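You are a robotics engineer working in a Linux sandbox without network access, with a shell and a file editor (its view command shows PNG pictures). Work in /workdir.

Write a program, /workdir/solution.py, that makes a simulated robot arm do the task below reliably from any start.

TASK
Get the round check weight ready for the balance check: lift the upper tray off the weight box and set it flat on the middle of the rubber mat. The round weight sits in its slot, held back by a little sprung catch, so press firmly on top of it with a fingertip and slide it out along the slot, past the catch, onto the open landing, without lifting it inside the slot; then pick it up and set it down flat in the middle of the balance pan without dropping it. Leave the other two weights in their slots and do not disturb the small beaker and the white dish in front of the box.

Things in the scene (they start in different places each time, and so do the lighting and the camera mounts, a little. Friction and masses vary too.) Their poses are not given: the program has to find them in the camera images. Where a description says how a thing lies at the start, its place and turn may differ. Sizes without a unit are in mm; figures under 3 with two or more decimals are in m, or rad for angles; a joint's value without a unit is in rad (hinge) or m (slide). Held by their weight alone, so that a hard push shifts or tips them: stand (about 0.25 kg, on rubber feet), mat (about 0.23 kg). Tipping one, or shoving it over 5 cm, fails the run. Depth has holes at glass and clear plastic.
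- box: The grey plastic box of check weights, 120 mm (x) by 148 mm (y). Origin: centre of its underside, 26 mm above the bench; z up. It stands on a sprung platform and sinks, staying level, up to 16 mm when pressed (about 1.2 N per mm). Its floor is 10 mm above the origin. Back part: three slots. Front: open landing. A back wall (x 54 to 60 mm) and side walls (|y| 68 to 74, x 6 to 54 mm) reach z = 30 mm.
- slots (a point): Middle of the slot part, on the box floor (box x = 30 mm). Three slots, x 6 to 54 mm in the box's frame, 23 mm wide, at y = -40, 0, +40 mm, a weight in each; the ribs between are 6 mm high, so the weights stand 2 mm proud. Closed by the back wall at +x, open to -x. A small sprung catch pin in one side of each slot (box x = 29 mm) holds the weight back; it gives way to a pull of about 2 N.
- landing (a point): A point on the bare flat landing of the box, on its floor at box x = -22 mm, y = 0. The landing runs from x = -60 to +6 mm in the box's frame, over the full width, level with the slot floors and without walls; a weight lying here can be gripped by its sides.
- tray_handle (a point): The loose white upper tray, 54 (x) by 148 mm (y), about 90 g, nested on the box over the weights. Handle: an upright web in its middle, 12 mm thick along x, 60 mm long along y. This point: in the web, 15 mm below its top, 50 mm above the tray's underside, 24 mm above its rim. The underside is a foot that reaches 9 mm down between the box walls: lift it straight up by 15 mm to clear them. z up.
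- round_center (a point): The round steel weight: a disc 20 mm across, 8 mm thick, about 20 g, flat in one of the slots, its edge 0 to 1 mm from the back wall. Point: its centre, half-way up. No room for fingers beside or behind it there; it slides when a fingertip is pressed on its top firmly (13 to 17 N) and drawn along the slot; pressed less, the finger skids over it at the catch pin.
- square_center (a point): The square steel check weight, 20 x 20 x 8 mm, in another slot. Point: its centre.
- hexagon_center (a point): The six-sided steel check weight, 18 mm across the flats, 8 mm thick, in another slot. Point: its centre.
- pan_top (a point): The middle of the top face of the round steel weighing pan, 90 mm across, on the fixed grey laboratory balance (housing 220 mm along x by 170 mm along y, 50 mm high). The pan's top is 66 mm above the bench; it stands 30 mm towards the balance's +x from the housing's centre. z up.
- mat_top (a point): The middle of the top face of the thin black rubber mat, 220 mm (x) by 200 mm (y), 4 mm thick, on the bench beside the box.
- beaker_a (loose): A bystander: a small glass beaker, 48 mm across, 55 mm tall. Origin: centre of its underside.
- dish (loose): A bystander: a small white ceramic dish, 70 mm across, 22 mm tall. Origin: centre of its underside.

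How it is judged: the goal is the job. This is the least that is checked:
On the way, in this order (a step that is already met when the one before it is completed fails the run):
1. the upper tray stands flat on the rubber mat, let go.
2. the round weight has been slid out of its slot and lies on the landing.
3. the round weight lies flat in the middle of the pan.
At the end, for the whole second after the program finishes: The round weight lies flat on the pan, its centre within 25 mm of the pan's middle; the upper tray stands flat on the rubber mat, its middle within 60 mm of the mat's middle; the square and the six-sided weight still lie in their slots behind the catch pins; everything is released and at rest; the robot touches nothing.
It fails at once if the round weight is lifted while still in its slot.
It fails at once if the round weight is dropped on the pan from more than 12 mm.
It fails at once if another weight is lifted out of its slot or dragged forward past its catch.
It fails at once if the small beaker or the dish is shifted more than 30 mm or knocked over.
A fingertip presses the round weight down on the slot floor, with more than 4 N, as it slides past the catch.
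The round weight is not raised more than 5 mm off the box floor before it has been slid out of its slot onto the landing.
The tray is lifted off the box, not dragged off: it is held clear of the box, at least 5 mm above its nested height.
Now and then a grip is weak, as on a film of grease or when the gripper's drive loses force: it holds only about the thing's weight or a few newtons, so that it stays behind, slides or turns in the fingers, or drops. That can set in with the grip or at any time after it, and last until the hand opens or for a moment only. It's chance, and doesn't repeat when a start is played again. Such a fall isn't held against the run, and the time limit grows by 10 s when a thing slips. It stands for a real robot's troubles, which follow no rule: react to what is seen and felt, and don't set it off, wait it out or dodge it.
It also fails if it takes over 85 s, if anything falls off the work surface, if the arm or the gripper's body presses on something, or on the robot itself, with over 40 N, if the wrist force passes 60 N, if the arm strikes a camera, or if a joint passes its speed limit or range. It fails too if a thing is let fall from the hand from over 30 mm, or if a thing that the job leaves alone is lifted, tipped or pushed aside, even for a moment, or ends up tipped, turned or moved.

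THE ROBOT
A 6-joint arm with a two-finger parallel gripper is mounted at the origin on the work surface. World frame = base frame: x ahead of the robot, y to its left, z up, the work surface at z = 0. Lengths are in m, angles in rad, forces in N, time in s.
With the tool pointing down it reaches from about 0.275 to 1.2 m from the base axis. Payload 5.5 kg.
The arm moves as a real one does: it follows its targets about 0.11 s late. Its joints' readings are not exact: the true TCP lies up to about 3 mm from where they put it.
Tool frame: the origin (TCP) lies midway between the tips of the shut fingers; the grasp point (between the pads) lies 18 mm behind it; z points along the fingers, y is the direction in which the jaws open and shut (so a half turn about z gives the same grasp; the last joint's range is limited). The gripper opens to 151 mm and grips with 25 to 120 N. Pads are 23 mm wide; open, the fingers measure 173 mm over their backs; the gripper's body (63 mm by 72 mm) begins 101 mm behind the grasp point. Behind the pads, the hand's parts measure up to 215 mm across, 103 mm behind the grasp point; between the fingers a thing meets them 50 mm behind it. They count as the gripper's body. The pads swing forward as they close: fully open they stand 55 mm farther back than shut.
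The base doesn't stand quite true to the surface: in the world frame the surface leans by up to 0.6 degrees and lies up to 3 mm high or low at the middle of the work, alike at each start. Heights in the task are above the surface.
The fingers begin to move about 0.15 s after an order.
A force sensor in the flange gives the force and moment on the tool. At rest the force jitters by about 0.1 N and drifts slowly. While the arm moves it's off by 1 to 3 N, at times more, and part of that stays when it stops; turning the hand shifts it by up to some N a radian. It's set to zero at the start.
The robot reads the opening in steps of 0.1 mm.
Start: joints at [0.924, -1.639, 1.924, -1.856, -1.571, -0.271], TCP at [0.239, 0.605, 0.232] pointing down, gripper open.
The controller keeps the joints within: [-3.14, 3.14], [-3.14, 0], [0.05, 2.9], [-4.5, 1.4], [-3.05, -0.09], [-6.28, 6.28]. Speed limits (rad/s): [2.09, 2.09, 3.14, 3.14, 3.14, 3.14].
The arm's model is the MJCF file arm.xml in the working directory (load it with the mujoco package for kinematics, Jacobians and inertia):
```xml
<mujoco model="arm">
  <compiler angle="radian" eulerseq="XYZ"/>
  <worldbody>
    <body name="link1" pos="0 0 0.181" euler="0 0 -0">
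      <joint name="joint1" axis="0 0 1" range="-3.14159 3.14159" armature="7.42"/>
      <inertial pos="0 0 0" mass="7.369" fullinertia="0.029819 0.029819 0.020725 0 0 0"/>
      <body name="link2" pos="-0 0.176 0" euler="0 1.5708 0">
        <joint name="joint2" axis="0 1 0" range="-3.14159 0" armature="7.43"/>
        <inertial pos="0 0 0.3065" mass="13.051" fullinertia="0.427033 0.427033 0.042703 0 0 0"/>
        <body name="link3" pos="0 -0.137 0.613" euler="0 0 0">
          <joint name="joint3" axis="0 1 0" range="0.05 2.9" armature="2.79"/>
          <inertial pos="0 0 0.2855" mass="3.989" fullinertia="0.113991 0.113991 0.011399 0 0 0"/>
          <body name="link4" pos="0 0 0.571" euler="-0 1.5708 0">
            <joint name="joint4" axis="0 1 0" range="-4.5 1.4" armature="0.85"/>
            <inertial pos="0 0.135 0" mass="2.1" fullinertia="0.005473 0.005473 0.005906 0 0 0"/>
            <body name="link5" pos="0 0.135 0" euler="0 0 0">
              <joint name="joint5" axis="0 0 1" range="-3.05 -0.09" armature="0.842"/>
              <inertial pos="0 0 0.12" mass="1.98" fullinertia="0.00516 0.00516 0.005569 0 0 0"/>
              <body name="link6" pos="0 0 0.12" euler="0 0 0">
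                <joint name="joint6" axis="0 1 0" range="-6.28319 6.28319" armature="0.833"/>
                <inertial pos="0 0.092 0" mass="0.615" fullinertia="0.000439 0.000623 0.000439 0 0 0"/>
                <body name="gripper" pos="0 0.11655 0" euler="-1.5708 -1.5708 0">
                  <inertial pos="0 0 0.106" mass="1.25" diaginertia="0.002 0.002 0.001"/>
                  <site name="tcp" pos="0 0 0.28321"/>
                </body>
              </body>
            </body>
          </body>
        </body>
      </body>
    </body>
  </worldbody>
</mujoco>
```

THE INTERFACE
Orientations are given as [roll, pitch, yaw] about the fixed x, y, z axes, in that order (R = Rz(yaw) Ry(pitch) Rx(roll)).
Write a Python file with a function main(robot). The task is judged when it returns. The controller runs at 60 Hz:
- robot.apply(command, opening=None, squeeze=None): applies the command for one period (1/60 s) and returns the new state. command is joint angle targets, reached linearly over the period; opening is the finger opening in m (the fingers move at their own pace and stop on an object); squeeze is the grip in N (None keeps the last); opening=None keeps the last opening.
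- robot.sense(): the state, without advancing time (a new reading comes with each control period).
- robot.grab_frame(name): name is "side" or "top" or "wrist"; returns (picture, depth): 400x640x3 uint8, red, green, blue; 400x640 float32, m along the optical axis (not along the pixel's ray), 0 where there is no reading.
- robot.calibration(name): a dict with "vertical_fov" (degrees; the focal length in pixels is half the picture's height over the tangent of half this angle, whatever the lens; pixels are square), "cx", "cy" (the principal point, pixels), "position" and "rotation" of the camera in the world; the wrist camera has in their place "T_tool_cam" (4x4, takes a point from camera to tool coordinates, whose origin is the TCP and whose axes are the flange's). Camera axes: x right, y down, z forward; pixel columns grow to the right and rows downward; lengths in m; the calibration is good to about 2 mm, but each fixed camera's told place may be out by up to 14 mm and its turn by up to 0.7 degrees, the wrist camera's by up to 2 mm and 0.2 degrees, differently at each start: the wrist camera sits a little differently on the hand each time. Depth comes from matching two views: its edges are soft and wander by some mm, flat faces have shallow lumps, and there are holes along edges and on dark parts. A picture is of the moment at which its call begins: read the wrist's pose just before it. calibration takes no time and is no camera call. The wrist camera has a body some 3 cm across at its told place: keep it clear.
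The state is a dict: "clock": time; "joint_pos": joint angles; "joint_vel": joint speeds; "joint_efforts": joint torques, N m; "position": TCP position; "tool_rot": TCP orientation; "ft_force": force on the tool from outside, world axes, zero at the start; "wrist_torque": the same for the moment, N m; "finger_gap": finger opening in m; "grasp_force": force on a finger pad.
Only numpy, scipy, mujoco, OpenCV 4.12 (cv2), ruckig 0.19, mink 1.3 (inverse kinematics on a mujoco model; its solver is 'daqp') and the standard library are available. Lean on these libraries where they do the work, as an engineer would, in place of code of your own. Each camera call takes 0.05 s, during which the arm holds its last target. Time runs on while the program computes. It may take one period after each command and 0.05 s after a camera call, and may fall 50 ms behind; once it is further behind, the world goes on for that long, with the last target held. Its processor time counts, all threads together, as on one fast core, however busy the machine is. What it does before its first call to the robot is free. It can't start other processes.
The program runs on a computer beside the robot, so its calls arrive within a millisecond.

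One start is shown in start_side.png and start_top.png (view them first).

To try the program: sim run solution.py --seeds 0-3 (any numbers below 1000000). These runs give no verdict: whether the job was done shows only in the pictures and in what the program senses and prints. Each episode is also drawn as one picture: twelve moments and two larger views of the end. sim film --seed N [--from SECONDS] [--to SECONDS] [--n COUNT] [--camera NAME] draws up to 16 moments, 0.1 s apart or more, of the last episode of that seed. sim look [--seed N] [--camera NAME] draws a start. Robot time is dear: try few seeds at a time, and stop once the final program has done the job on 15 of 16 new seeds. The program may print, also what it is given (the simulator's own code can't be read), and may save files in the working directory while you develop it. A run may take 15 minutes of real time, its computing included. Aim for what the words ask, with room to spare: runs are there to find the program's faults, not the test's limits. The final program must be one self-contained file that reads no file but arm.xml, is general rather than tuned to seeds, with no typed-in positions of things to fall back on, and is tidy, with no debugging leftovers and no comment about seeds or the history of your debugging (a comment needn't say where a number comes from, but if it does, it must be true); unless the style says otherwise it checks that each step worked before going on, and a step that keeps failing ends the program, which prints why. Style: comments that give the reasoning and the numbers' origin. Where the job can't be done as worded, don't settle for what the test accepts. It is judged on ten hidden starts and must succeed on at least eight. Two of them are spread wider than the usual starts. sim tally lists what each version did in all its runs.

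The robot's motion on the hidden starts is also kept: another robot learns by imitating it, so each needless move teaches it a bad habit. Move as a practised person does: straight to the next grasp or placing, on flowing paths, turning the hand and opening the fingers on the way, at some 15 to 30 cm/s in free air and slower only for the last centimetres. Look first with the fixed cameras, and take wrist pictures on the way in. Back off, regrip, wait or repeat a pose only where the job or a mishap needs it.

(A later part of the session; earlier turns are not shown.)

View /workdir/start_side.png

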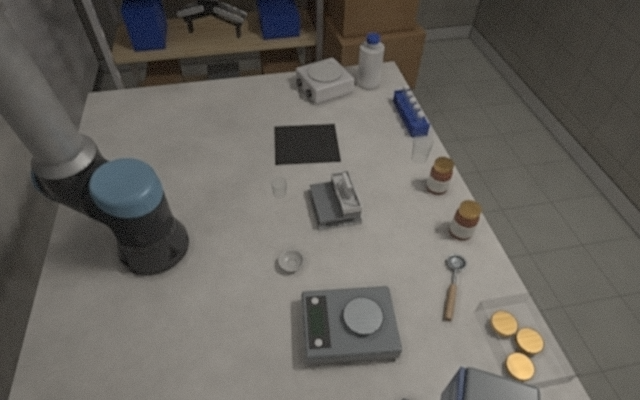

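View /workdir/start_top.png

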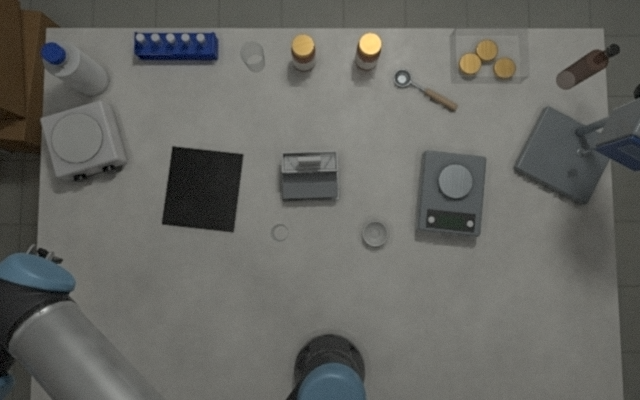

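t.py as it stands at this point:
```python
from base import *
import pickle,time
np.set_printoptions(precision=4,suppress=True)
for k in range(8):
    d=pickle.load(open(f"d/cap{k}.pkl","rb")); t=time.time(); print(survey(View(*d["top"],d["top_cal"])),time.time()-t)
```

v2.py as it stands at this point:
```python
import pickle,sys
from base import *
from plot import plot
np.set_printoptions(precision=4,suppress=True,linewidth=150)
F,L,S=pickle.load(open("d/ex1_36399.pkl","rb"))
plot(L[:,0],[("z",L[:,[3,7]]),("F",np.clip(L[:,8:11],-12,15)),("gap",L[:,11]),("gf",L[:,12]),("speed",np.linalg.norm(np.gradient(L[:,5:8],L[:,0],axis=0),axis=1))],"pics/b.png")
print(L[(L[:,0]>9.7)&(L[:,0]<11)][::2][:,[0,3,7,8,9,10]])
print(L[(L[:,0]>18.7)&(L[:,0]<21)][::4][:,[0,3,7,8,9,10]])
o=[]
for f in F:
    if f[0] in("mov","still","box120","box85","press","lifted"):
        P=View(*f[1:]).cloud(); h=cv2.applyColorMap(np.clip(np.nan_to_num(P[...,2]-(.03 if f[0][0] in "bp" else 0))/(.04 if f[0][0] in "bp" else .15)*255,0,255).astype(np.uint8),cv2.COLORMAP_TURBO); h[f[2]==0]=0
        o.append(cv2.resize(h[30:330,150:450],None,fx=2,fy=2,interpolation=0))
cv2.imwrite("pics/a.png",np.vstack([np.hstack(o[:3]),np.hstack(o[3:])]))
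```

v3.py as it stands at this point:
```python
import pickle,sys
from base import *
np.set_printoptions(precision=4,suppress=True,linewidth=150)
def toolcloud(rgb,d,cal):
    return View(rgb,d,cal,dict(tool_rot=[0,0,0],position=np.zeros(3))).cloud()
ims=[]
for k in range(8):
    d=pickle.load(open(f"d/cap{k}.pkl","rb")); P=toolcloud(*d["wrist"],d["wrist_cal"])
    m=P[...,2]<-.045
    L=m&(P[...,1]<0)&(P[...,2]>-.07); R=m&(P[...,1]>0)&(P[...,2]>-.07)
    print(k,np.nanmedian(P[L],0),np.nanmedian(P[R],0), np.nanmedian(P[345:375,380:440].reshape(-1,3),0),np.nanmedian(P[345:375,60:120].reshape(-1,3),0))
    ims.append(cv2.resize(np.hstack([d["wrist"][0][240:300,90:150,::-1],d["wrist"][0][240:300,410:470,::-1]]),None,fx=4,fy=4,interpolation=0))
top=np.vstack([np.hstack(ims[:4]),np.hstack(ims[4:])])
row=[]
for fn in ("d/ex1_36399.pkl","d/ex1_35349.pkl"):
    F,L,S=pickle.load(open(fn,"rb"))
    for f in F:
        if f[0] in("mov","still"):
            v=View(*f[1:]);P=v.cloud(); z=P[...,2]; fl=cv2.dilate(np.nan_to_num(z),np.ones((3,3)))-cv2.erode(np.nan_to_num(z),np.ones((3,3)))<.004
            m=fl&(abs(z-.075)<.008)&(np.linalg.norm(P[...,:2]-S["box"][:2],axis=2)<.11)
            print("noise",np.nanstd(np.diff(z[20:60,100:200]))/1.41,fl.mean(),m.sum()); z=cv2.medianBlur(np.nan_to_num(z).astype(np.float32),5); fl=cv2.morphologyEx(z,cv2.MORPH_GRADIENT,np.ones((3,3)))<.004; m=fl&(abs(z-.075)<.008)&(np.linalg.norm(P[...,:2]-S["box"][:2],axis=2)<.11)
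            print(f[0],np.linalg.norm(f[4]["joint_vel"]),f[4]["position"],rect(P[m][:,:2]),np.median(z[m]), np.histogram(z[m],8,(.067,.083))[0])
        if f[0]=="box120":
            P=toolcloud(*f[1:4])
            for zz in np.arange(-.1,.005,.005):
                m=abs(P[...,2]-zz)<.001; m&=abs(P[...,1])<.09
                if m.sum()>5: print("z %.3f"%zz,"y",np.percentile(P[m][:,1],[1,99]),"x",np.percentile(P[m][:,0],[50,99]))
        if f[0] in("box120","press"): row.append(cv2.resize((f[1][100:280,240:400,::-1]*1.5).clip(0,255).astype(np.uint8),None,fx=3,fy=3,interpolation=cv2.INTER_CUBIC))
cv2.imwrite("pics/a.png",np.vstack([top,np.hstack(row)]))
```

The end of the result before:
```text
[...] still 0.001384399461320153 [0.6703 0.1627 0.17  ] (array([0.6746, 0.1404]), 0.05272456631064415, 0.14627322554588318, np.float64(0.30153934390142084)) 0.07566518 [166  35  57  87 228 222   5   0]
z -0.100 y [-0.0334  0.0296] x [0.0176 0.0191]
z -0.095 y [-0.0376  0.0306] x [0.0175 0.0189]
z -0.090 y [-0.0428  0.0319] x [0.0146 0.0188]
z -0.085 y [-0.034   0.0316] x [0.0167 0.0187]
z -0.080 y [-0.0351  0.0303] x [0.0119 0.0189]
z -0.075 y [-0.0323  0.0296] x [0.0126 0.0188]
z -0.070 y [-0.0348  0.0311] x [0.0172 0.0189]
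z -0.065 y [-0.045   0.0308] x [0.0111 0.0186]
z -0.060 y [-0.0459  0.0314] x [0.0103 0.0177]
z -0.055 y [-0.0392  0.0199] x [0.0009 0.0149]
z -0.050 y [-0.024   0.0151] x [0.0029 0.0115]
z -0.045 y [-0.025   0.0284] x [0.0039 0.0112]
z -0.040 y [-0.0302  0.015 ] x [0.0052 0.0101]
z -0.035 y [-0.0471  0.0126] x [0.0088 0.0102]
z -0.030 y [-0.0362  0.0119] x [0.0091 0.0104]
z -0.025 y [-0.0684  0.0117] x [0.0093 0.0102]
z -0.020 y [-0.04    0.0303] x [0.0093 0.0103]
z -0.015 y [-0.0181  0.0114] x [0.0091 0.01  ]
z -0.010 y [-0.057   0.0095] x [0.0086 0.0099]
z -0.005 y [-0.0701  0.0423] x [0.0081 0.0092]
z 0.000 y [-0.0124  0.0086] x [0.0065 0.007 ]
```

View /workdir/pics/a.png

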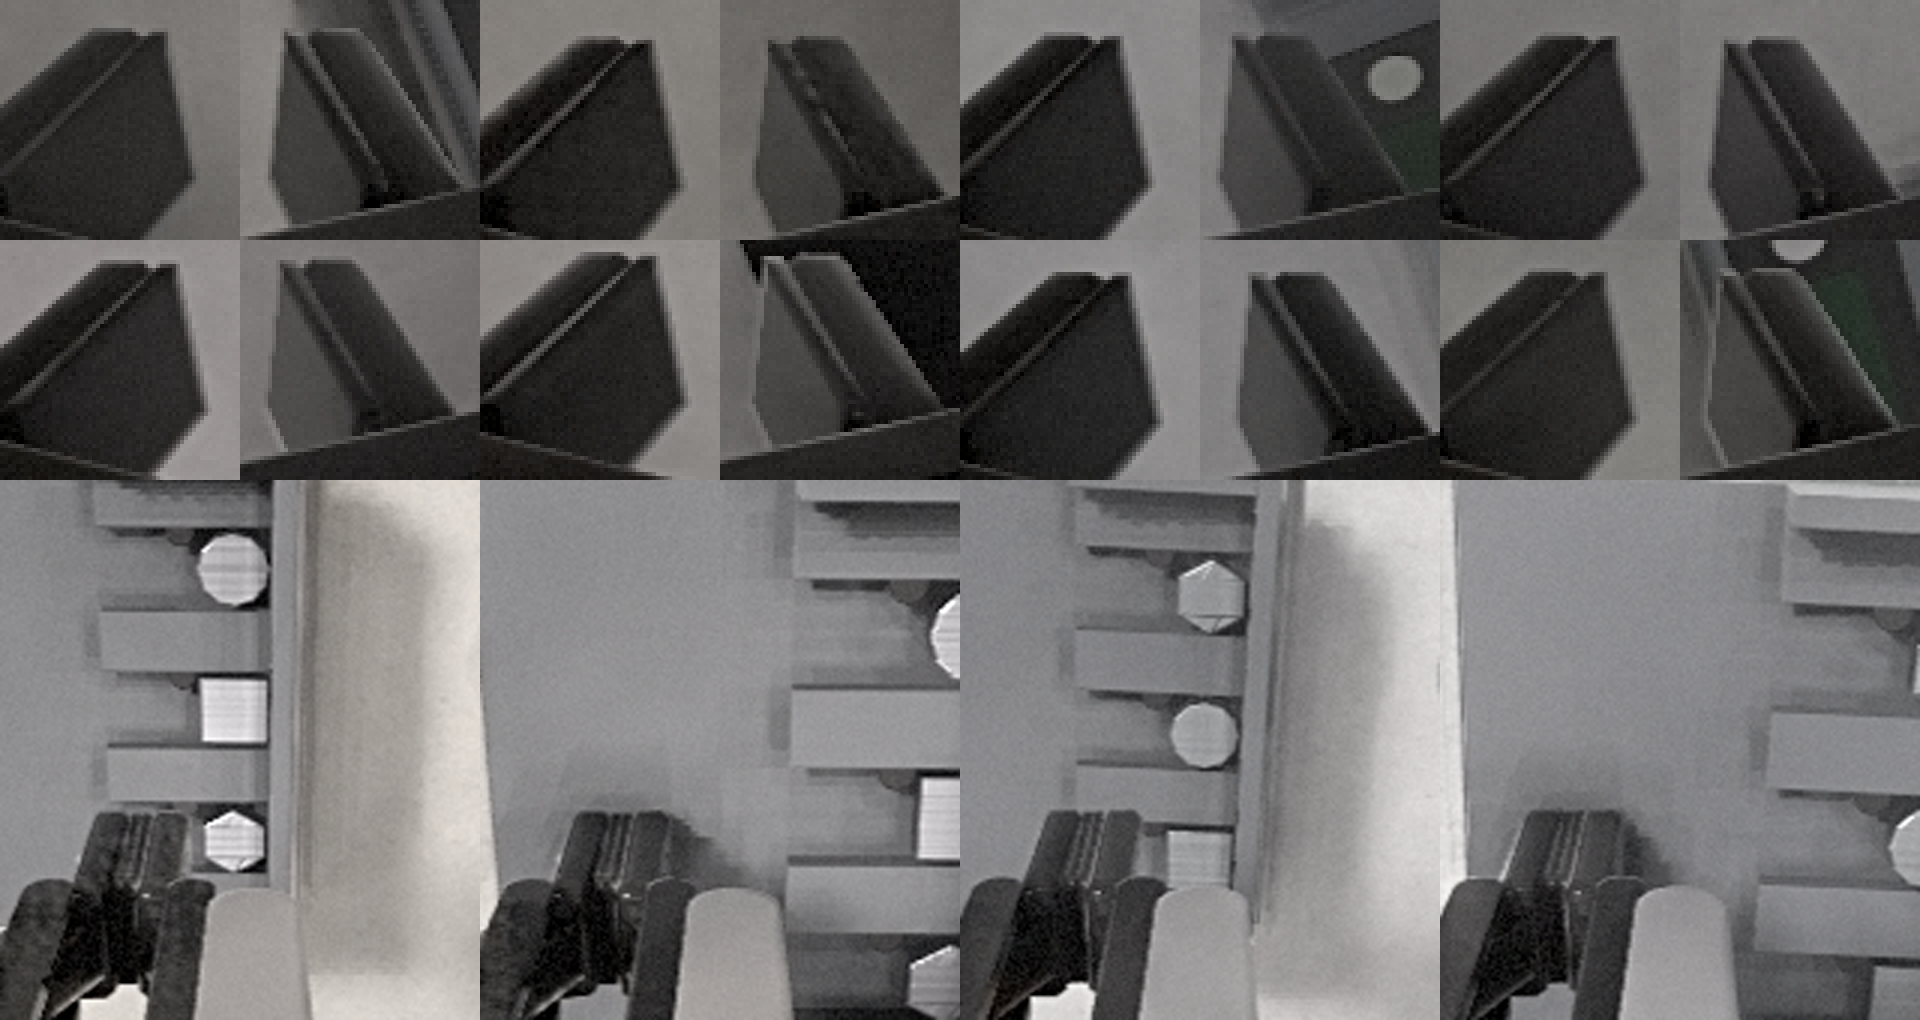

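```bash
cd /workdir; cat > solution.py <<'E'
"""Tray to the mat, round check weight out of its slot, and on to the balance pan.

The top camera finds box, mat and pan roughly; a wrist picture taken on the way
in fixes each grasp and placing; the last millimetres are felt with the force
sensor. The hand points down throughout, its jaws along the slots: that one
heading suits the tray's handle, the slide and the grip on the weight.

Lengths are in m, forces in N. A hand pose is (x, y, z, yaw) of the TCP.
"""
import itertools
from collections import deque, namedtuple

import cv2
import mink
import mujoco
import numpy as np
import ruckig
from scipy.optimize import least_squares
from scipy.spatial.transform import Rotation

cv2.setNumThreads(1)

# Sizes from the task description.
FLOOR_HEIGHT = 0.036            # box floor above the bench: 26 + 10 mm
BOX_SIZE = (0.120, 0.148)
SLOTS_Y = (-0.040, 0.0, 0.040)  # this and the next three: in the box's frame
SLOT_MOUTH_X = 0.006
TRAY_X = 0.030
WEIGHT_X = 0.0435               # back wall at 54 mm, less 10 mm radius and 0.5 mm play
TRAY_SIZE = (0.054, 0.148)
HANDLE_SIZE = (0.012, 0.060)
HANDLE_HEIGHT = 0.065           # handle's top above the tray's underside: 50 + 15 mm
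HANDLE_OVER_RIM = 0.039         # 24 + 15 mm
NESTED_HANDLE_HEIGHT = 0.112    # above the bench: 26 + (30 - 9) + 65 mm
WEIGHT_RADIUS = 0.010
WEIGHT_THICKNESS = 0.008
PAN_RADIUS = 0.045
PAN_HEIGHT = 0.066
HOUSING_HEIGHT = 0.050
MAT_SIZE = (0.200, 0.220)
MAT_THICKNESS = 0.004

# Measured in wrist pictures.
HANDLE_OVER_TRAY_FLOOR = 0.051
FINGER_THICKNESS = 0.011

PERIOD = 1 / 60
CRUISE = 0.28                   # m/s in free air
SQUEEZE = 40.0                  # some 45 times the tray's weight
HANDLE_GRIP_DEPTH = 0.032       # pads well on the web, tips still 7 mm above the rim
PRESS_FORCE = 15.0              # middle of the 13 to 17 N that slides the weight
PRESS_LEAD = 0.005              # tips this far ahead of the weight's centre clear the back wall by 5 mm
SLIDE_END_X = -0.025            # leaves room for a finger between the weight and the ribs
WEIGHT_OPENING = 0.032          # 6 mm of play on either side of the weight
TIP_CLEARANCE = 0.0012          # TCP above the surface on which the gripped weight lies
ATTEMPTS = 4


class Mishap(Exception):
    """A step did not work, but looking again and repeating it may."""


class Failure(Exception):
    """The job cannot go on."""


# ---------------------------------------------------------------- geometry

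class Frame:
    """A place and heading on the bench."""

    def __init__(self, xy, yaw):
        self.xy, self.yaw = np.array(xy[:2], float), yaw
        self.axes = np.array([[np.cos(yaw), np.sin(yaw)], [-np.sin(yaw), np.cos(yaw)]])

    def world(self, local):
        return self.xy + np.asarray(local) @ self.axes

    def local(self, world):
        return (np.asarray(world)[..., :2] - self.xy) @ self.axes.T


def nearest_heading(yaw, to):
    """`yaw` or its half turn, whichever is nearer `to`."""
    return to + (yaw - to + np.pi / 2) % np.pi - np.pi / 2


def distance(a, b):
    return np.linalg.norm(np.asarray(a)[..., :2] - np.asarray(b)[..., :2], axis=-1)


def rectangle(points):
    """Smallest rectangle round the points: its frame (x along the short side) and size."""
    centre, (a, b), degrees = cv2.minAreaRect(points[:, :2].astype(np.float32))
    yaw = np.radians(degrees) + (np.pi / 2 if a > b else 0)
    return Frame(centre, yaw), np.array(sorted((a, b)))


def circle(points):
    """Smallest circle round the points: centre, radius, and the share that their hull fills."""
    xy = points[:, :2].astype(np.float32)
    hull = cv2.convexHull(xy * 1000)  # in mm: OpenCV's circle has a fixed tolerance
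    centre, radius = cv2.minEnclosingCircle(hull)
    return np.array(centre) / 1000, radius / 1000, cv2.contourArea(hull) / (np.pi * radius ** 2)


def fit_plane(points, tolerances):
    """(a, b, c) of z = a x + b y + c, dropping outliers ever more strictly."""
    terms = np.c_[points[:, :2], np.ones(len(points))]
    plane = np.array([0, 0, np.median(points[:, 2])])
    for tolerance in tolerances:
        keep = abs(terms @ plane - points[:, 2]) < tolerance
        if keep.sum() < 10:
            break
        plane = np.linalg.lstsq(terms[keep], points[keep, 2], rcond=None)[0]
    return plane


# ---------------------------------------------------------------- seeing

class View:
    """One picture with its depth turned into world points."""

    def __init__(self, picture, depth, calibration, state):
        self.grey = cv2.cvtColor(picture, cv2.COLOR_RGB2GRAY).astype(np.float32)
        rows, columns = depth.shape
        self.focal = rows / 2 / np.tan(np.radians(calibration["vertical_fov"]) / 2)
        self.centre = np.array([calibration["cx"], calibration["cy"]])
        self.tcp = np.array(state["position"])
        self.hand = Frame(self.tcp, state["tool_rot"][2])
        if "T_tool_cam" in calibration:
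            tool = Rotation.from_euler("xyz", state["tool_rot"]).as_matrix()
            mount = np.asarray(calibration["T_tool_cam"])
            self.rotation, self.origin = tool @ mount[:3, :3], self.tcp + tool @ mount[:3, 3]
        else:
            self.rotation = Rotation.from_euler("xyz", calibration["rotation"]).as_matrix()
            self.origin = np.asarray(calibration["position"])

        depth = cv2.medianBlur(depth, 5)  # fills speckle holes and keeps edges
        u = ((np.arange(columns) - self.centre[0]) / self.focal).astype(np.float32)
        v = ((np.arange(rows) - self.centre[1]) / self.focal).astype(np.float32)[:, None]
        self.points = cv2.transform(cv2.merge([u * depth, v * depth, depth]),
                                    np.c_[self.rotation, self.origin])
        self.z = np.ascontiguousarray(self.points[..., 2])
        self.valid = depth > 0
        # Soft depth edges hang in mid-air, so measurements use level pixels only:
        # those whose neighbours differ by less than noise plus 1.5 pixel widths.
        step = cv2.morphologyEx(self.z, cv2.MORPH_GRADIENT, np.ones((3, 3), np.uint8))
        self.level = self.valid & (step < 0.002 + 1.5 * depth / self.focal)

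    def pixels(self, points):
        rays = (points - self.origin) @ self.rotation
        return rays[..., :2] / rays[..., 2:] * self.focal + self.centre

    def cast(self, pixels, z):
        """Where the pixels' rays meet the height z."""
        rays = np.c_[(pixels - self.centre) / self.focal, np.ones(len(pixels))] @ self.rotation.T
        return self.origin + rays * (z - self.origin[2]) / rays[:, 2:]

    def within(self, frame, x, y, z):
        """The level points inside the ranges x, y of `frame` and the range z."""
        points = self.points[self.level & (self.z > z[0]) & (self.z < z[1])]
        local = frame.local(points)
        return points[(local[:, 0] > x[0]) & (local[:, 0] < x[1])
                      & (local[:, 1] > y[0]) & (local[:, 1] < y[1])]

    def patches(self, mask, least):
        """The world points of each connected patch of `mask` with at least `least` pixels."""
        return [self.points[rows, columns] for rows, columns in blobs(mask, least)]

    def plan(self, frame, z, half, cell):
        """The picture as seen from straight above, true to scale at the height z."""
        n = round(2 * half / cell)
        corners = np.array([[0, 0], [n, 0], [n, n], [0, n]], np.float32)
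        world = np.c_[frame.world(corners * cell - half), np.full(4, z)]
        warp = cv2.getPerspectiveTransform(corners, self.pixels(world).astype(np.float32))
        return cv2.warpPerspective(self.grey, warp, (n + 1, n + 1),
                                   flags=cv2.INTER_CUBIC | cv2.WARP_INVERSE_MAP)


def blobs(mask, least):
    """Row and column indices of each connected patch with at least `least` pixels."""
    count, labels, stats, _ = cv2.connectedComponentsWithStats(mask.astype(np.uint8), connectivity=4)
    for label in range(1, count):
        left, top, width, height, area = stats[label]
        if area >= least:
            rows, columns = np.nonzero(labels[top:top + height, left:left + width] == label)
            yield rows + top, columns + left


def best(candidates, limit, what):
    """Of (misfit, thing) pairs, the thing that fits best, if it fits within `limit`."""
    misfit, thing = min(candidates, key=lambda pair: pair[0], default=(np.inf, None))
    if misfit > limit:
        raise Mishap(f"cannot see {what}")
    return thing


def survey(view):
    """From the top camera: the box's frame, the mat's middle and the pan's middle."""
    sample = view.points[::4, ::4][view.level[::4, ::4]]
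    bench = fit_plane(sample[abs(sample[:, 2]) < 0.04], (0.015, 0.008, 0.004, 0.003))
    height = view.z - view.points[..., :2] @ bench[:2].astype(np.float32) - bench[2]

    def band(middle, half):
        return view.level & (abs(height - middle) < half)

    # The box is a landing with the handle standing beside one of its long edges.
    handles = view.points[view.valid & (abs(height - NESTED_HANDLE_HEIGHT) < 0.015)]
    landing_x = (SLOT_MOUTH_X - BOX_SIZE[0] / 2) / 2
    boxes = []
    for patch in view.patches(band(FLOOR_HEIGHT, 0.006), 300):
        landing, size = rectangle(patch)
        for yaw in (landing.yaw, landing.yaw + np.pi):
            expected = Frame(landing.xy, yaw).world((TRAY_X - landing_x, 0))
            handle = handles[distance(handles, expected) < 0.04, :2]
            if len(handle) > 20:
                box = Frame(Frame(handle.mean(0), yaw).world((-TRAY_X, 0)), yaw)
                boxes.append((abs(size - (0.060, 0.140)).max(), box))  # edges cost 2 or 3 pixels

    # The pan is a full disc with the housing's top all round it.
    housing = view.points[band(HOUSING_HEIGHT, 0.006)]
    pans = []
    for patch in view.patches(band(PAN_HEIGHT, 0.007), 300):
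        centre, radius, fill = circle(patch)
        if fill > 0.75 and (distance(housing, centre) < PAN_RADIUS + 0.03).sum() > len(patch) / 2:
            pans.append((abs(radius - PAN_RADIUS), patch[:, :2].mean(0)))

    # The black mat gives poor depth, so it is found by shade. Trying several
    # thresholds parts it from shadows that touch it.
    grey = cv2.blur(view.grey, (3, 3))
    bench_grey = np.median(grey[band(0, 0.005)])
    mats = []
    for share in (0.3, 0.4, 0.5, 0.6):
        for rows, columns in blobs((grey < share * bench_grey) & (~view.valid | (abs(height) < 0.015)), 3000):
            mat, size = rectangle(view.cast(np.c_[columns, rows], np.median(sample[:, 2]) + MAT_THICKNESS))
            mats.append((abs(size - MAT_SIZE).max(), mat.xy))
    return best(boxes, 0.025, "the box"), best(mats, 0.02, "the mat"), best(pans, 0.012, "the pan")


Tray = namedtuple("Tray", "frame top tilt")  # top: height of the handle's top


def find_tray(view, near, reach):
    """The free-standing tray whose handle is within `reach` of `near`."""
    handles = []
    for patch in view.patches(view.level & (view.z > 0.045) & (view.z < min(view.tcp[2], 0.14)), 150):
        frame, size = rectangle(patch)
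        if distance(frame.xy, near) < reach:
            misfit = abs(size - HANDLE_SIZE) * (2, 1)
            handles.append((misfit.max(), (frame, float(np.median(patch[:, 2])))))
    frame, top = best(handles, 0.012, "the tray's handle")

    # The rim is longer than the handle and gives the better heading, where it is seen whole.
    rim_z = top - HANDLE_OVER_RIM
    rim = view.within(frame, (-0.034, 0.034), (-0.082, 0.082), (rim_z - 0.006, rim_z + 0.004))
    if len(rim) > 100:
        outline, size = rectangle(rim)
        if abs(size - TRAY_SIZE).max() < 0.006:
            frame = Frame(frame.xy, outline.yaw)

    floor_z = top - HANDLE_OVER_TRAY_FLOOR
    floor = view.within(frame, (-0.02, 0.02), (-0.066, 0.066), (floor_z - 0.02, floor_z + 0.02))
    if len(floor) < 300:
        raise Mishap("cannot see the tray's floor")
    tilt = np.arctan(np.hypot(*fit_plane(floor, (0.012, 0.006, 0.003, 0.0015))[:2]))
    return Tray(frame, top, tilt)


def held_tray_underside(view):
    """Height of the gripped tray's lowest point, from the end of its floor that the camera sees."""
    z = view.tcp[2] + HANDLE_GRIP_DEPTH - HANDLE_OVER_TRAY_FLOOR
    floor = view.within(view.hand, (0.036, 0.064), (-0.016, 0.016), (z - 0.045, z + 0.03))
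    if len(floor) < 200:
        raise Mishap("the tray is not in the hand")
    slope, _, middle = fit_plane(np.c_[view.hand.local(floor), floor[:, 2]], (0.008, 0.003, 0.0012))
    if abs(slope) < 0.04:  # within what lumps in the depth make of a level floor
        slope, middle = 0, np.median(floor[:, 2])
    return middle - (HANDLE_HEIGHT - HANDLE_OVER_TRAY_FLOOR) - abs(slope) * TRAY_SIZE[1] / 2


def surface_height(view, frame, x, y, z, what):
    """Height of the surface that fills most of the given ranges."""
    points = view.within(frame, x, y, z)
    if len(points) < 100:
        raise Mishap(f"cannot see {what}")
    return float(np.median(points[:, 2]))


def find_open_box(view, box, floor):
    """The box's frame and floor height with the tray off, refined from earlier values."""
    floor = surface_height(view, box, (-0.05, 0.03), (-0.065, 0.065), (floor - 0.006, floor + 0.0045),
                           "the box's floor")
    points = view.within(box, (-0.075, 0.075), (-0.09, 0.09), (floor - 0.003, floor + 0.023))
    outline, size = rectangle(points)
    if abs(size - BOX_SIZE).max() < 0.006:  # else the hand hides a side, and the earlier frame is better
        box = Frame(outline.xy, nearest_heading(outline.yaw, box.yaw))
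    return box, floor


def outline_of(sides, apothem, turn):
    """Points along a regular polygon's edge (a circle's if sides is 0), and their outward normals."""
    angles = np.linspace(0, 2 * np.pi, 72, endpoint=False) + 0.02
    facing = angles
    if sides:
        pitch = 2 * np.pi / sides
        facing = turn + np.round((angles - turn) / pitch) * pitch
    radii = apothem / np.cos(angles - facing)
    return radii[:, None] * np.c_[np.cos(angles), np.sin(angles)], np.c_[np.cos(facing), np.sin(facing)]


OUTLINES = {
    "round": [outline_of(0, WEIGHT_RADIUS - 0.0002, 0)],
    "square": [outline_of(4, 0.0098, turn) for turn in np.radians((-5, 0, 5))],
    "hexagon": [outline_of(6, 0.0088, turn) for turn in np.radians(range(0, 60, 10))],
}


def match_outlines(view, frame, z):
    """For each shape: how well its outline lies on edges near `frame`, and the centre where it does."""
    cell, half, search = 0.0004, 0.020, 12  # the centre may be 12 cells, about 5 mm, off
    plan = cv2.GaussianBlur(view.plan(frame, z, half, cell), (0, 0), 1.0)
    gradient = np.dstack([cv2.Sobel(plan, cv2.CV_32F, 1, 0), cv2.Sobel(plan, cv2.CV_32F, 0, 1)])
    # Only direction counts, so that glints and shadows weigh no more than faint edges.
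    size = np.linalg.norm(gradient, axis=2, keepdims=True)
    gradient /= size + np.percentile(size, 70)
    windows = np.lib.stride_tricks.sliding_window_view(gradient, (2 * search + 1,) * 2, (0, 1))
    matches = {}
    for shape, outlines in OUTLINES.items():
        found = []
        for points, normals in outlines:
            column, row = (np.round((points + half) / cell).astype(int) - search).T
            score = (np.einsum("nkij,nk->nij", windows[row, column], normals) ** 2).mean(0)
            i, j = np.unravel_index(score.argmax(), score.shape)
            found.append((score[i, j], frame.world((np.array([j, i]) - search) * cell)))
        matches[shape] = max(found, key=lambda pair: pair[0])
    return matches


def find_round_weight(view, box, floor):
    """Centre of the round one of the three weights in the slots."""
    slots = [match_outlines(view, Frame(box.world((WEIGHT_X, y)), box.yaw), floor + WEIGHT_THICKNESS)
             for y in SLOTS_Y]
    # Each shape occurs once, so the slots are judged together.
    totals = np.zeros(len(slots))
    for shapes in itertools.permutations(OUTLINES):
        slot = shapes.index("round")
        totals[slot] = max(totals[slot], sum(match[shape][0] for match, shape in zip(slots, shapes)))
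    second, first = np.argsort(totals)[-2:]
    score, centre = slots[first]["round"]
    print("DBG", [{k: round(float(v[0]), 2) for k, v in s.items()} for s in slots], totals)
    if totals[first] - totals[second] < 0.05 or score < 0.25:
        raise Mishap("cannot tell which weight is the round one")
    return centre


def find_disc(view, near, reach, surfaces):
    """Centre of the round weight lying flat near `near` on one of the heights `surfaces`, and that height."""
    discs = []
    for surface in surfaces:
        # Cut half-way up the weight, where a soft edge is true to size.
        cut = view.valid & (abs(view.z - surface - WEIGHT_THICKNESS) < WEIGHT_THICKNESS / 2)
        for patch in view.patches(cut, 60):
            top = float(np.percentile(patch[:, 2], 60))
            centre, radius, fill = circle(patch[abs(patch[:, 2] - top) < 0.002])
            if fill > 0.7 and distance(centre, near) < reach and abs(top - surface - WEIGHT_THICKNESS) < 0.003:
                discs.append((abs(radius - WEIGHT_RADIUS), (centre, top - WEIGHT_THICKNESS)))
    return best(discs, 0.003, "the round weight")


def find_pan(view, near, z):
    """The pan's middle and height; the hand may hide about half of it."""
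    around = Frame(near, 0)
    z = surface_height(view, around, (-0.035, 0.035), (-0.035, 0.035), (z - 0.009, z + 0.009), "the pan")
    top = view.within(around, (-0.065, 0.065), (-0.065, 0.065), (z - 0.003, z + 0.003))
    rim = cv2.convexHull(np.ascontiguousarray(top[:, :2]))[:, 0].astype(float)
    fit = least_squares(lambda centre: distance(rim, centre) - (PAN_RADIUS - 0.001), np.array(near, float),
                        loss="cauchy", f_scale=0.002, max_nfev=20)
    return fit.x, z


def held_weight_underside(view):
    """Height of the gripped weight's lowest point, from its top face seen between the pads."""
    z = view.tcp[2] - TIP_CLEARANCE + WEIGHT_THICKNESS
    top = view.within(view.hand, (-0.006, 0.006), (-0.004, 0.004), (z - 0.012, z + 0.008))
    if len(top) < 20:  # steeply turned or hidden: allow for it hanging on edge
        return view.tcp[2] - WEIGHT_RADIUS
    slope, _, middle = fit_plane(np.c_[view.hand.local(top), top[:, 2]], (0.006, 0.002))
    print("DBG held", len(top), slope, middle - z)
    return middle - WEIGHT_THICKNESS - abs(slope) * WEIGHT_RADIUS


def free_heading(view, centre, surface, yaw):
    """The hand's heading nearest `yaw` at which the open fingers fit down beside the weight."""
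    around = view.within(Frame(centre, 0), (-0.07, 0.07), (-0.07, 0.07),
                         (surface + 0.004, min(surface + 0.075, view.tcp[2] - 0.005)))
    around = around[distance(around, centre) > WEIGHT_RADIUS + 0.003]
    # From 30 mm above the tips the finger links stand out another 25 mm.
    half_span = WEIGHT_OPENING / 2 + FINGER_THICKNESS + np.where(around[:, 2] > surface + 0.03, 0.027, 0.002)
    for turn in sorted(np.radians(range(-90, 90, 15)), key=abs):
        local = abs(Frame(centre, yaw + turn).local(around))
        if ((local[:, 0] < 0.014) & (local[:, 1] < half_span)).sum() < 10:
            return yaw + turn
    raise Mishap("there is no room for the fingers beside the weight")


# ---------------------------------------------------------------- moving

Stroke = namedtuple("Stroke", "direction timing start")


class Arm:
    """Moves the hand by straight, jerk-limited strokes that add up.

    A stroke begun before the last has ended rounds the corner between them,
    and a correction from a picture is one more stroke, so the hand need not
    stop for either.
    """

    def __init__(self, robot):
        self.robot = robot
        self.ik = mink.Configuration(mujoco.MjModel.from_xml_path("arm.xml"))
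        self.task = mink.FrameTask("tcp", "site", position_cost=1.0, orientation_cost=1.0)
        self.planner = ruckig.Ruckig(1)
        self.state = robot.sense()
        self.ik.update(self.state["joint_pos"])
        self.base = np.r_[self.state["position"], self.state["tool_rot"][2]]
        self.target = self.base.copy()
        self.velocity = np.zeros(4)
        self.strokes = []
        self.time = 0.0
        self.opening = None
        self.held = None  # name and width of the thing in the fingers
        self.forces = deque([self.state["ft_force"]] * 18, maxlen=18)

    @property
    def goal(self):
        """The pose in which the strokes under way will end."""
        return self._pose(np.inf)

    @property
    def height(self):
        return self.state["position"][2]

    def _pose(self, time):
        return self.base + sum(
            stroke.direction * stroke.timing.at_time(min(time - stroke.start, stroke.timing.duration))[0][0]
            for stroke in self.strokes)

    def _add_stroke(self, direction, plan):
        plan.max_acceleration, plan.max_jerk = [0.9], [6.0]
        timing = ruckig.Trajectory(1)
        self.planner.calculate(plan, timing)
        self.strokes.append(Stroke(direction, timing, self.time))

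    def move(self, xy=None, z=None, yaw=None, speed=CRUISE):
        """Begin a stroke that changes the given parts of the goal."""
        old = self.goal
        change = np.r_[old[:2] if xy is None else xy,
                       old[2] if z is None else z,
                       old[3] if yaw is None else yaw] - old
        length = max(np.linalg.norm(change[:3]), 0.2 * abs(change[3]))  # a radian counts as 0.2 m
        if length > 1e-5:
            plan = ruckig.InputParameter(1)
            plan.target_position, plan.max_velocity = [length], [speed]
            self._add_stroke(change / length, plan)

    def brake(self):
        """Drop the strokes under way and slow to a stop."""
        self.base, self.strokes = self.target.copy(), []
        speed = np.linalg.norm(self.velocity[:3])
        if speed > 1e-3:
            plan = ruckig.InputParameter(1)
            plan.control_interface = ruckig.ControlInterface.Velocity
            plan.current_velocity = [speed]
            self._add_stroke(self.velocity / speed, plan)

    def halt(self):
        """Stop where the hand is. The target runs 0.11 s ahead, and the arm's
        30 N/mm (measured) would turn that lead into a hard push."""
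        self.base, self.strokes = np.r_[self.state["position"], self.target[3]], []

    def time_left(self):
        return max((s.start + s.timing.duration - self.time for s in self.strokes), default=0.0)

    def step(self):
        """One control period."""
        self.time += PERIOD
        target = self._pose(self.time)
        self.velocity, self.target = (target - self.target) / PERIOD, target
        if self.time_left() <= 0:
            self.base, self.strokes = target.copy(), []
        pointing_down = mink.SO3.from_rpy_radians(np.pi, 0, target[3])
        self.task.set_target(mink.SE3.from_rotation_and_translation(pointing_down, target[:3]))
        for _ in range(2):
            self.ik.integrate_inplace(mink.solve_ik(self.ik, [self.task], 1.0, "daqp", 1e-9), 1.0)
        self.state = self.robot.apply(self.ik.q, self.opening, SQUEEZE)
        self.forces.append(self.state["ft_force"])
        if self.held and self.state["finger_gap"] < self.held[1] - 0.004:
            name, self.held = self.held[0], None
            self.brake()
            raise Mishap(f"the {name} slipped out of the fingers")

    def resting_force(self):
        """The reading 0.15 to 0.3 s ago. The sensor's zero wanders, so touches are judged against this."""
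        return np.median(list(self.forces)[:9], axis=0)

    def force_rise(self):
        return self.forces[-1] - self.resting_force()

    def run(self, until=0.0):
        """Follow the strokes through free air until `until` seconds of them are left."""
        while self.time_left() > until:
            self.step()
            if self.force_rise()[2] > 8 or np.linalg.norm(self.forces[-1] - self.forces[-4]) > 12:
                self.halt()
                raise Mishap("the hand met something on its way")

    def wait(self, seconds):
        for _ in range(round(seconds / PERIOD)):
            self.step()

    def lower_to_touch(self, z, creep, margin=0.003, overrun=0.005):
        """Go down to meet something with the TCP at about z, creeping over the last `margin`.

        Returns at the touch, with the strokes still under way, or `overrun` below z.
        """
        def touched():
            self.step()
            # Slowing down shakes the reading by a newton or two; creeping does not.
            return self.force_rise()[2] > (2.0 if self.height < z + margin else 5.0)

        self.move(z=min(z + margin, self.goal[2]), speed=0.15)
        while self.time_left() > 0.1:
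            if touched():
                return True
        self.move(z=z - overrun, speed=creep)
        while self.time_left() > 0:
            if touched():
                return True
        return False

    def grip(self, name, width):
        self.opening = 0.0
        for _ in range(round(0.8 / PERIOD)):
            self.step()
            if self.state["grasp_force"] > SQUEEZE / 2:
                break
        else:
            raise Mishap(f"the grip on the {name} is weak")
        if abs(self.state["finger_gap"] - width) > 0.003:
            raise Mishap(f"the fingers missed the {name}")
        self.held = (name, width)

    def release(self, opening):
        """Open the fingers, and return as soon as they are clear of what they held."""
        clear = min(self.state["finger_gap"] + 0.002, opening - 0.001)
        self.held, self.opening = None, opening
        for _ in range(round(1.0 / PERIOD)):
            self.step()
            if self.state["finger_gap"] > clear:
                return
        raise Failure("the fingers do not open")

    def look(self, camera="wrist"):
        state = self.robot.sense()
        return View(*self.robot.grab_frame(camera), self.robot.calibration(camera), state)

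    def swoop(self, xy, z, yaw=None, drop=0.025):
        """Cross to above xy, curving down over the last `drop` to z, and take a
        wrist picture as the hand slows, so that the camera's pause hardly shows."""
        self.move(xy, z + drop, yaw)
        self.run(until=0.5)
        self.move(z=z)
        self.run(until=0.2)
        return self.look()

    def rise(self, z, clear=None):
        """Begin to go straight up to z, and return once the hand is above `clear`."""
        self.move(z=z, speed=0.2)
        while self.time_left() > 0 and self.height < (z if clear is None else clear):
            self.step()


# ---------------------------------------------------------------- the job

class Job:
    def __init__(self, robot):
        self.arm = Arm(robot)
        self.box = self.mat = self.pan = None
        self.bench = 0.0    # the bench's height by the box, as the wrist camera has it
        self.floor = None   # the same for the box's floor
        self.pan_z = None
        self.tray = None    # where the tray was last seen or lost; None until the first close look
        self.weight = None  # the same for the round weight
        self.view = None    # the picture in which the weight was last seen

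    def run(self):
        self.attempt("finding the things", self.find_things)
        self.attempt("moving the tray", self.move_tray)
        self.attempt("sliding the weight out", self.slide_weight)
        self.attempt("moving the weight", self.move_weight)
        self.arm.wait(self.arm.time_left() + 0.15)

    def attempt(self, what, step):
        for tries in range(ATTEMPTS):
            try:
                return step(tries)
            except Mishap as mishap:
                print(f"{self.arm.state['clock']:.1f} s, {what}: {mishap}")
        raise Failure(f"{what} failed {ATTEMPTS} times")

    def find_things(self, _tries):
        self.box, self.mat, self.pan = survey(self.arm.look("top"))

    def hand_yaw(self, frame):
        """The heading at which the jaws open along the frame's x."""
        return nearest_heading(frame.yaw + np.pi / 2, self.arm.goal[3])

    def back_off(self, opening, z):
        """After a mishap: put down what is still held, and go up clear of everything."""
        arm = self.arm
        if arm.held:
            try:
                arm.lower_to_touch(self.bench, creep=0.02, margin=1.0)
                arm.halt()
            except Mishap:
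                pass  # it fell meanwhile, so the fingers are free all the same
        arm.release(opening)
        arm.rise(max(z, arm.goal[2]), clear=z - 0.02)

    def search_spot(self, near, tries):
        """Where to look from. The hand hides what lies on its far side from the
        camera, so repeated looks are taken from higher up and farther that way."""
        extra = max(tries - 1, 0)
        return Frame(near, self.arm.goal[3]).world((-0.05 * extra, 0)), 0.05 * extra

    # The tray.

    def move_tray(self, tries):
        arm = self.arm
        look_z = self.bench + NESTED_HANDLE_HEIGHT + 0.045
        if tries:
            self.back_off(0.080, look_z)
        arm.opening = 0.080  # wide enough to see the handle between the fingers
        if self.tray is None:
            near = self.box.world((TRAY_X, 0))
            spot, higher = self.search_spot(near, tries)
            tray = find_tray(arm.swoop(spot, look_z + higher, self.hand_yaw(self.box)), near, 0.06)
            self.adopt_wrist_frame(tray)
        else:
            spot, higher = self.search_spot(self.tray, tries)
            tray = find_tray(arm.swoop(spot, look_z + higher, drop=0), self.tray, 0.25)
        self.tray = tray.frame.xy
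        if self.stands_on_mat(tray):
            return

        arm.opening = 0.036
        arm.move(tray.frame.xy, yaw=self.hand_yaw(tray.frame))
        arm.run(until=0.5)  # only a long correction needs a head start on the descent
        arm.move(z=tray.top - HANDLE_GRIP_DEPTH, speed=0.2)
        arm.run()
        arm.grip("tray", HANDLE_SIZE[0])
        try:
            self.lift_tray(tray)
            self.place_tray()
        finally:
            self.tray = arm.target[:2]

    def adopt_wrist_frame(self, tray):
        """The nested tray shows where the box really is. The top camera's error
        is nearly the same all over the bench, so mat and pan shift with it."""
        yaw = nearest_heading(tray.frame.yaw, self.box.yaw)
        box = Frame(Frame(tray.frame.xy, yaw).world((-TRAY_X, 0)), yaw)
        shift = box.xy - self.box.xy
        self.box, self.mat, self.pan = box, self.mat + shift, self.pan + shift
        self.bench = tray.top - NESTED_HANDLE_HEIGHT
        self.floor = self.bench + FLOOR_HEIGHT
        self.pan_z = self.bench + PAN_HEIGHT

    def stands_on_mat(self, tray):
        expected = self.bench + MAT_THICKNESS + HANDLE_HEIGHT
        return (distance(tray.frame.xy, self.mat) < 0.025 and abs(tray.top - expected) < 0.012
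                and tray.tilt < np.radians(4))

    def lift_tray(self, tray):
        """Lift straight up, and see that the tray came along before any move sideways could drag it."""
        arm = self.arm
        grip_z = arm.goal[2]
        # 30 mm above the nested height: twice what the box's walls need, and above the beaker.
        carry_z = self.bench + NESTED_HANDLE_HEIGHT - HANDLE_GRIP_DEPTH + 0.030
        arm.rise(max(carry_z, grip_z + 0.03), clear=max(carry_z - 0.014, grip_z + 0.016))
        view = arm.look()
        lifted = held_tray_underside(view) - (tray.top - HANDLE_HEIGHT)
        lag = view.tcp[2] - grip_z - lifted - np.sin(tray.tilt) * TRAY_SIZE[1] / 2
        print("DBG lag", lag, tray.tilt)
        if lag > 0.005:
            arm.brake()
            arm.lower_to_touch(view.tcp[2] - lifted, creep=0.015, overrun=0.002)
            arm.halt()
            arm.release(0.080)
            raise Mishap("the tray slid in the fingers")

    def place_tray(self):
        arm = self.arm
        hang = HANDLE_HEIGHT - HANDLE_GRIP_DEPTH
        mat_z = self.bench + MAT_THICKNESS
        view = arm.swoop(self.mat, mat_z + hang + 0.04, drop=0.025)
        mat_z = surface_height(view, Frame(self.mat, 0), (-0.085, 0.085), (-0.085, 0.085),
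                               (mat_z - 0.012, mat_z + 0.012), "the mat")
        touch_z = view.tcp[2] - (held_tray_underside(view) - mat_z)
        t = arm.lower_to_touch(touch_z, creep=0.010)
        print("DBG tray touch", t, arm.height - touch_z)
        arm.halt()
        arm.release(0.064)  # as wide as the next look, between the fingers at the weights, needs

        top = mat_z + HANDLE_HEIGHT
        arm.rise(top + 0.04, clear=top + 0.012)
        tray = find_tray(arm.look(), self.mat, 0.1)
        print("DBG placed", tray.frame.xy - self.mat, tray.top - top, tray.tilt)
        if not self.stands_on_mat(tray):
            raise Mishap("the tray does not stand flat on the middle of the mat")

    # The weight.

    def slide_weight(self, tries):
        arm = self.arm
        if tries:
            self.back_off(0.064, self.floor + 0.05)
        if self.weight is None:
            # Look from above the slot on the near side, so that the hand never has to turn back.
            side = 0 if tries else np.sign(self.box.local(arm.goal)[1])
            view = arm.swoop(self.box.world((WEIGHT_X + 0.005, side * 0.03)), self.floor + 0.055,
                             self.hand_yaw(self.box), drop=0 if tries else 0.02)
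            self.box, self.floor = find_open_box(view, self.box, self.floor)
            self.weight = find_round_weight(view, self.box, self.floor)
        elif self.see_weight_on_box(arm.swoop(self.weight, self.floor + 0.04, drop=0)):
            return

        x, y = self.box.local(self.weight)
        top = self.floor + WEIGHT_THICKNESS
        arm.opening = 0.0
        arm.move(self.box.world((x - PRESS_LEAD, y)), yaw=self.hand_yaw(self.box))
        # The fingers take 0.6 s to shut, and must be shut and in place below the top of the back wall.
        arm.move(z=top + 0.02, speed=0.1)
        arm.run(until=0.25)
        while arm.state["finger_gap"] > 0.03:
            arm.step()
        if not arm.lower_to_touch(top, creep=0.03):
            raise Mishap("the fingertips did not meet the weight")
        print("DBG weight touch", arm.height - top, self.box.local(self.weight), self.floor - self.bench)
        # A skid means too little friction, so a repeat presses harder.
        self.press_and_draw(self.box.world((SLIDE_END_X - PRESS_LEAD, y)), PRESS_FORCE + min(tries, 1) * 1.5)

        # The box follows the fingers up; they open only once they are off the weight.
        arm.rise(top + 0.012, clear=top - 0.002)
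        arm.release(WEIGHT_OPENING)
        while arm.state["finger_gap"] < WEIGHT_OPENING - 0.003:
            arm.step()
        if not self.see_weight_on_box(arm.look()):
            raise Mishap("the fingertips skidded and left the weight in its slot")

    def press_and_draw(self, end, force):
        """Press on what the fingertips have just touched, and draw them to `end` at that force."""
        arm = self.arm
        zero = arm.resting_force()[2]
        lowest = arm.height - 0.016  # the platform's travel; beyond it the box is rigid
        arm.base, arm.strokes = np.r_[arm.goal[:2], arm.target[2], arm.goal[3]], []

        def press():
            # On the 1.2 N/mm spring this gain gives a 0.2 s time constant, well damped at 0.11 s lag.
            error = force - (arm.state["ft_force"][2] - zero)
            arm.base[2] = max(arm.base[2] - np.clip(0.004 * error, -0.03, 0.03) * PERIOD, lowest)
            arm.step()
            if np.linalg.norm(arm.state["ft_force"]) > 35:
                arm.halt()
                raise Mishap("the slide is jammed")
            return error

        for _ in range(round(2.0 / PERIOD)):
            if press() < 0.7:
                break
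        else:
            raise Mishap("the pressing force is not reached")
        arm.move(end, speed=0.06)
        while arm.time_left() > 0:
            press()

    def see_weight_on_box(self, view):
        """Find the weight along its line of travel; true if it lies clear of the slots."""
        x, y = self.box.local(self.weight)
        try:
            self.weight, self.floor = find_disc(view, self.box.world((SLIDE_END_X, y)), 0.025, [self.floor])
        except Mishap:
            # Between ribs only 2 mm lower, depth does not part it from them; its outline does.
            top = self.floor + WEIGHT_THICKNESS
            matches = [match_outlines(view, Frame(self.box.world((along, y)), self.box.yaw), top)["round"]
                       for along in np.arange(x, SLIDE_END_X, -0.009)]
            self.weight = best([(-score, centre) for score, centre in matches], -0.25, "the round weight")
        self.view = view
        print("DBG slid", self.box.local(self.weight), self.floor - self.bench)
        room = WEIGHT_OPENING / 2 + FINGER_THICKNESS
        return self.box.local(self.weight)[0] < SLOT_MOUTH_X - room + 0.012

    def move_weight(self, tries):
        arm = self.arm
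        surface = self.floor
        if tries:
            look_z = self.pan_z + 0.05
            self.back_off(0.080, look_z)
            spot, higher = self.search_spot(self.weight, tries)
            self.view = arm.swoop(spot, look_z + higher, drop=0)
            surfaces = (self.bench - 0.003, self.bench, self.bench + 0.003, self.floor,
                        self.pan_z - PAN_HEIGHT + HOUSING_HEIGHT, self.pan_z)
            self.weight, surface = find_disc(self.view, self.weight, 0.3, surfaces)
            if self.lies_on_pan(self.weight, surface):
                return

        arm.opening = WEIGHT_OPENING
        arm.move(self.weight, yaw=free_heading(self.view, self.weight, surface, arm.goal[3]))
        arm.run(until=0.35)  # only a long correction needs a head start on the descent
        arm.move(z=surface + TIP_CLEARANCE, speed=0.15)
        arm.run()
        arm.grip("weight", 2 * WEIGHT_RADIUS)
        try:
            self.place_weight()
        finally:
            self.weight = arm.target[:2]

    def lies_on_pan(self, centre, surface):
        return distance(centre, self.pan) < 0.012 and abs(surface - self.pan_z) < 0.003

    def place_weight(self):
        arm = self.arm
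        # 25 mm above the pan also clears the beaker and the box's walls, both about 55 mm high.
        carry_z = self.pan_z + 0.025
        arm.rise(carry_z, clear=carry_z - 0.04)
        view = arm.swoop(self.pan, self.pan_z + 0.018, drop=0.007)
        old = self.pan
        self.pan, self.pan_z = find_pan(view, self.pan, self.pan_z)
        arm.move(self.pan)
        hang = max(view.tcp[2] - held_weight_underside(view), 0)
        t = arm.lower_to_touch(self.pan_z + hang, creep=0.008, margin=0.002, overrun=hang + 0.003)
        print("DBG pan", self.pan - old, self.pan_z - self.bench, "hang", hang, t, arm.height - self.pan_z)
        arm.halt()
        if not t:
            raise Mishap("the weight did not meet the pan")
        arm.release(0.040)

        arm.rise(self.pan_z + 0.06, clear=self.pan_z + 0.045)
        c = find_disc(arm.look(), self.pan, PAN_RADIUS, [self.pan_z])
        print("DBG final", c[0] - self.pan, c[1] - self.pan_z)
        if not self.lies_on_pan(*c):
            raise Mishap("the weight does not lie in the middle of the pan")


def main(robot):
    job = Job(robot)
    try:
        job.run()
    except Failure as failure:
        print(f"Stopped: {failure}.")
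        job.arm.held = None
        job.arm.brake()
        job.arm.wait(0.5)
    else:
        print("Done: the tray is on the mat and the round weight is on the pan.")
E
cat > dev.py <<'E'
import sys; sys.path.insert(0,"/workdir")
import solution, pickle, numpy as np, traceback
class Rec:
    def __init__(s,r): s.r=r; s.F=[]; s.L=[]
    def sense(s): return s.r.sense()
    def calibration(s,n): return s.r.calibration(n)
    def grab_frame(s,n):
        st=s.r.sense(); f=s.r.grab_frame(n); s.F.append((n,*f,s.r.calibration(n),st)); return f
    def apply(s,q,o=None,sq=None):
        t=s.r.apply(q,o,sq); s.L.append(np.r_[t["clock"],t["position"],t["tool_rot"][2],t["ft_force"],t["finger_gap"],t["grasp_force"]]); return t
def main(robot,R=Rec):
    np.set_printoptions(precision=4,suppress=True,linewidth=150)
    r=R(robot)
    try: solution.main(r)
    except Exception: print(traceback.format_exc())
    name="d/r_%d.pkl"%(robot.calibration("top")["position"][0]*1e5); print(name)
    pickle.dump((r.F,np.array(r.L)),open(name,"wb"))
E
cat > t.py <<'E'
from solution import *
import pickle,time
np.set_printoptions(precision=4,suppress=True)
for k in range(8):
    d=pickle.load(open(f"d/cap{k}.pkl","rb")); t=time.time(); b,m,p=survey(View(*d["top"],d["top_cal"],d["s"])); print(b.xy,b.yaw,m,p,time.time()-t)
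for fn in ("d/ex1_36399.pkl","d/ex1_35349.pkl"):
    F,L,S=pickle.load(open(fn,"rb")); V={}
    for f in F: t=time.time(); V[f[0]]=View(*f[1:])
    print("view",time.time()-t)
    t=time.time(); tr=find_tray(V["still"],S["box"][:2],.1); print(tr.frame.xy,tr.frame.yaw,tr.top,tr.tilt,time.time()-t)
    fl=V["still"].within(tr.frame,(-.018,.018),(-.065,.065),(tr.top-.06,tr.top-.04)); print("floor",tr.top-np.median(fl[:,2]))
    for k in("grip","lifted","overmat"): print(k,V[k].tcp[2]-held_tray_underside(V[k]))
    t2=find_tray(V["placed"],S["mat"][:2],.1); print(t2.frame.xy,t2.top,t2.tilt)
    yaw=nearest_heading(tr.frame.yaw,S["box"][2]); box=Frame(Frame(tr.frame.xy,yaw).world((-.03,0)),yaw)
    for k in("box120","box85"):
        t=time.time(); b,fl=find_open_box(V[k],box,tr.top-.076); print(box.xy,box.yaw,b.xy,b.yaw,fl-tr.top)
        try: print(b.local(find_round_weight(V[k],b,fl)),time.time()-t)
        except Mishap as e: print(e)
    t=time.time();print(find_pan(V["pan"],S["pan"]+box.xy-S["box"][:2],tr.top-.046),S["pan"]+box.xy-S["box"][:2],time.time()-t)
E
python t.py
```

```text
[ 0.5796 -0.021 ] 0.0411854991360204 [ 0.5902 -0.3091] [0.5168 0.379 ] 0.03740501403808594
[ 0.6444 -0.0906] 5.936100315999521 [0.5761 0.2569] [ 0.5233 -0.3635] 0.01988673210144043
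[0.6348 0.1471] 0.31102738791704615 [ 0.6052 -0.2177] [0.4753 0.3877] 0.01924896240234375
[ 0.6087 -0.041 ] 5.987532880867786 [ 0.6248 -0.3357] [0.485  0.2577] 0.017386674880981445
[0.5424 0.0733] 5.9765492055839715 [ 0.4674 -0.235 ] [0.5549 0.4143] 0.017809391021728516
[0.5238 0.0866] 6.135348308221271 [0.4496 0.3917] [ 0.5043 -0.3553] 0.018637418746948242
[ 0.5477 -0.0362] 6.198597185688163 [ 0.5163 -0.3555] [0.5307 0.3835] 0.018482685089111328
[0.6002 0.0808] 6.0955594831129964 [ 0.5565 -0.2529] [0.4624 0.4005] 0.019254207611083984
view 0.009169578552246094
[ 0.6699 -0.1038] 2.788413018255082 0.11651236563920975 0.002579060211688168 0.004454374313354492
floor 0.05279711
grip 0.037334152796825046
lifted 0.03735844652082171
overmat 0.037343172107065295
[0.5802 0.2661] 0.07622752338647842 0.006851143028710896
[ 0.6417 -0.0934] -0.353179635334711 [ 0.6417 -0.0934] -0.353179635334711 -0.07590006664395332
DBG [{'round': 0.51, 'square': 0.46, 'hexagon': 0.68}, {'round': 0.5, 'square': 0.7, 'hexagon': 0.43}, {'round': 0.65, 'square': 0.51, 'hexagon': 0.6}] [1.8084 1.6917 2.0285]
[0.0395 0.0404] 0.014915704727172852
[ 0.6417 -0.0934] -0.353179635334711 [ 0.6389 -0.0928] -0.34477909315021993 -0.07615934684872627
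DBG [{'round': 0.51, 'square': 0.46, 'hexagon': 0.7}, {'round': 0.46, 'square': 0.63, 'hexagon': 0.4}, {'round': 0.7, 'square': 0.56, 'hexagon': 0.61}] [1.761  1.7094 2.0305]
[0.0431 0.0404] 0.015733957290649414
(array([ 0.5228, -0.3673]), 0.06725169718265533) [ 0.5353 -0.3569] 0.0039014816284179688
view 0.00202178955078125
[0.6745 0.1408] 0.2840164762979992 0.11842602491378784 0.005708206976832553 0.006067752838134766
floor 0.052661993
grip 0.03731897239379775
lifted 0.03734046219911437
overmat 0.03734225906733522
[ 0.6026 -0.2148] 0.07110001891851425 0.004262833120676033
[0.6457 0.1323] 0.2840164762979991 [0.6457 0.1323] 0.2840164762979991 -0.07624370604753494
DBG [{'round': 0.38, 'square': 0.5, 'hexagon': 0.38}, {'round': 0.65, 'square': 0.51, 'hexagon': 0.59}, {'round': 0.49, 'square': 0.45, 'hexagon': 0.66}] [1.5525 1.8069 1.5791]
[ 0.0403 -0.    ] 0.014542579650878906
[0.6457 0.1323] 0.2840164762979991 [0.6436 0.1317] 0.3003291369230616 -0.07643812149763107
DBG [{'round': 0.41, 'square': 0.61, 'hexagon': 0.34}, {'round': 0.68, 'square': 0.5, 'hexagon': 0.6}, {'round': 0.51, 'square': 0.48, 'hexagon': 0.7}] [1.6088 1.9862 1.7213]
[ 0.0431 -0.0008] 0.016144514083862305
(array([0.4863, 0.3692]), 0.07409898191690445) [0.4844 0.3976] 0.004076957702636719
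```

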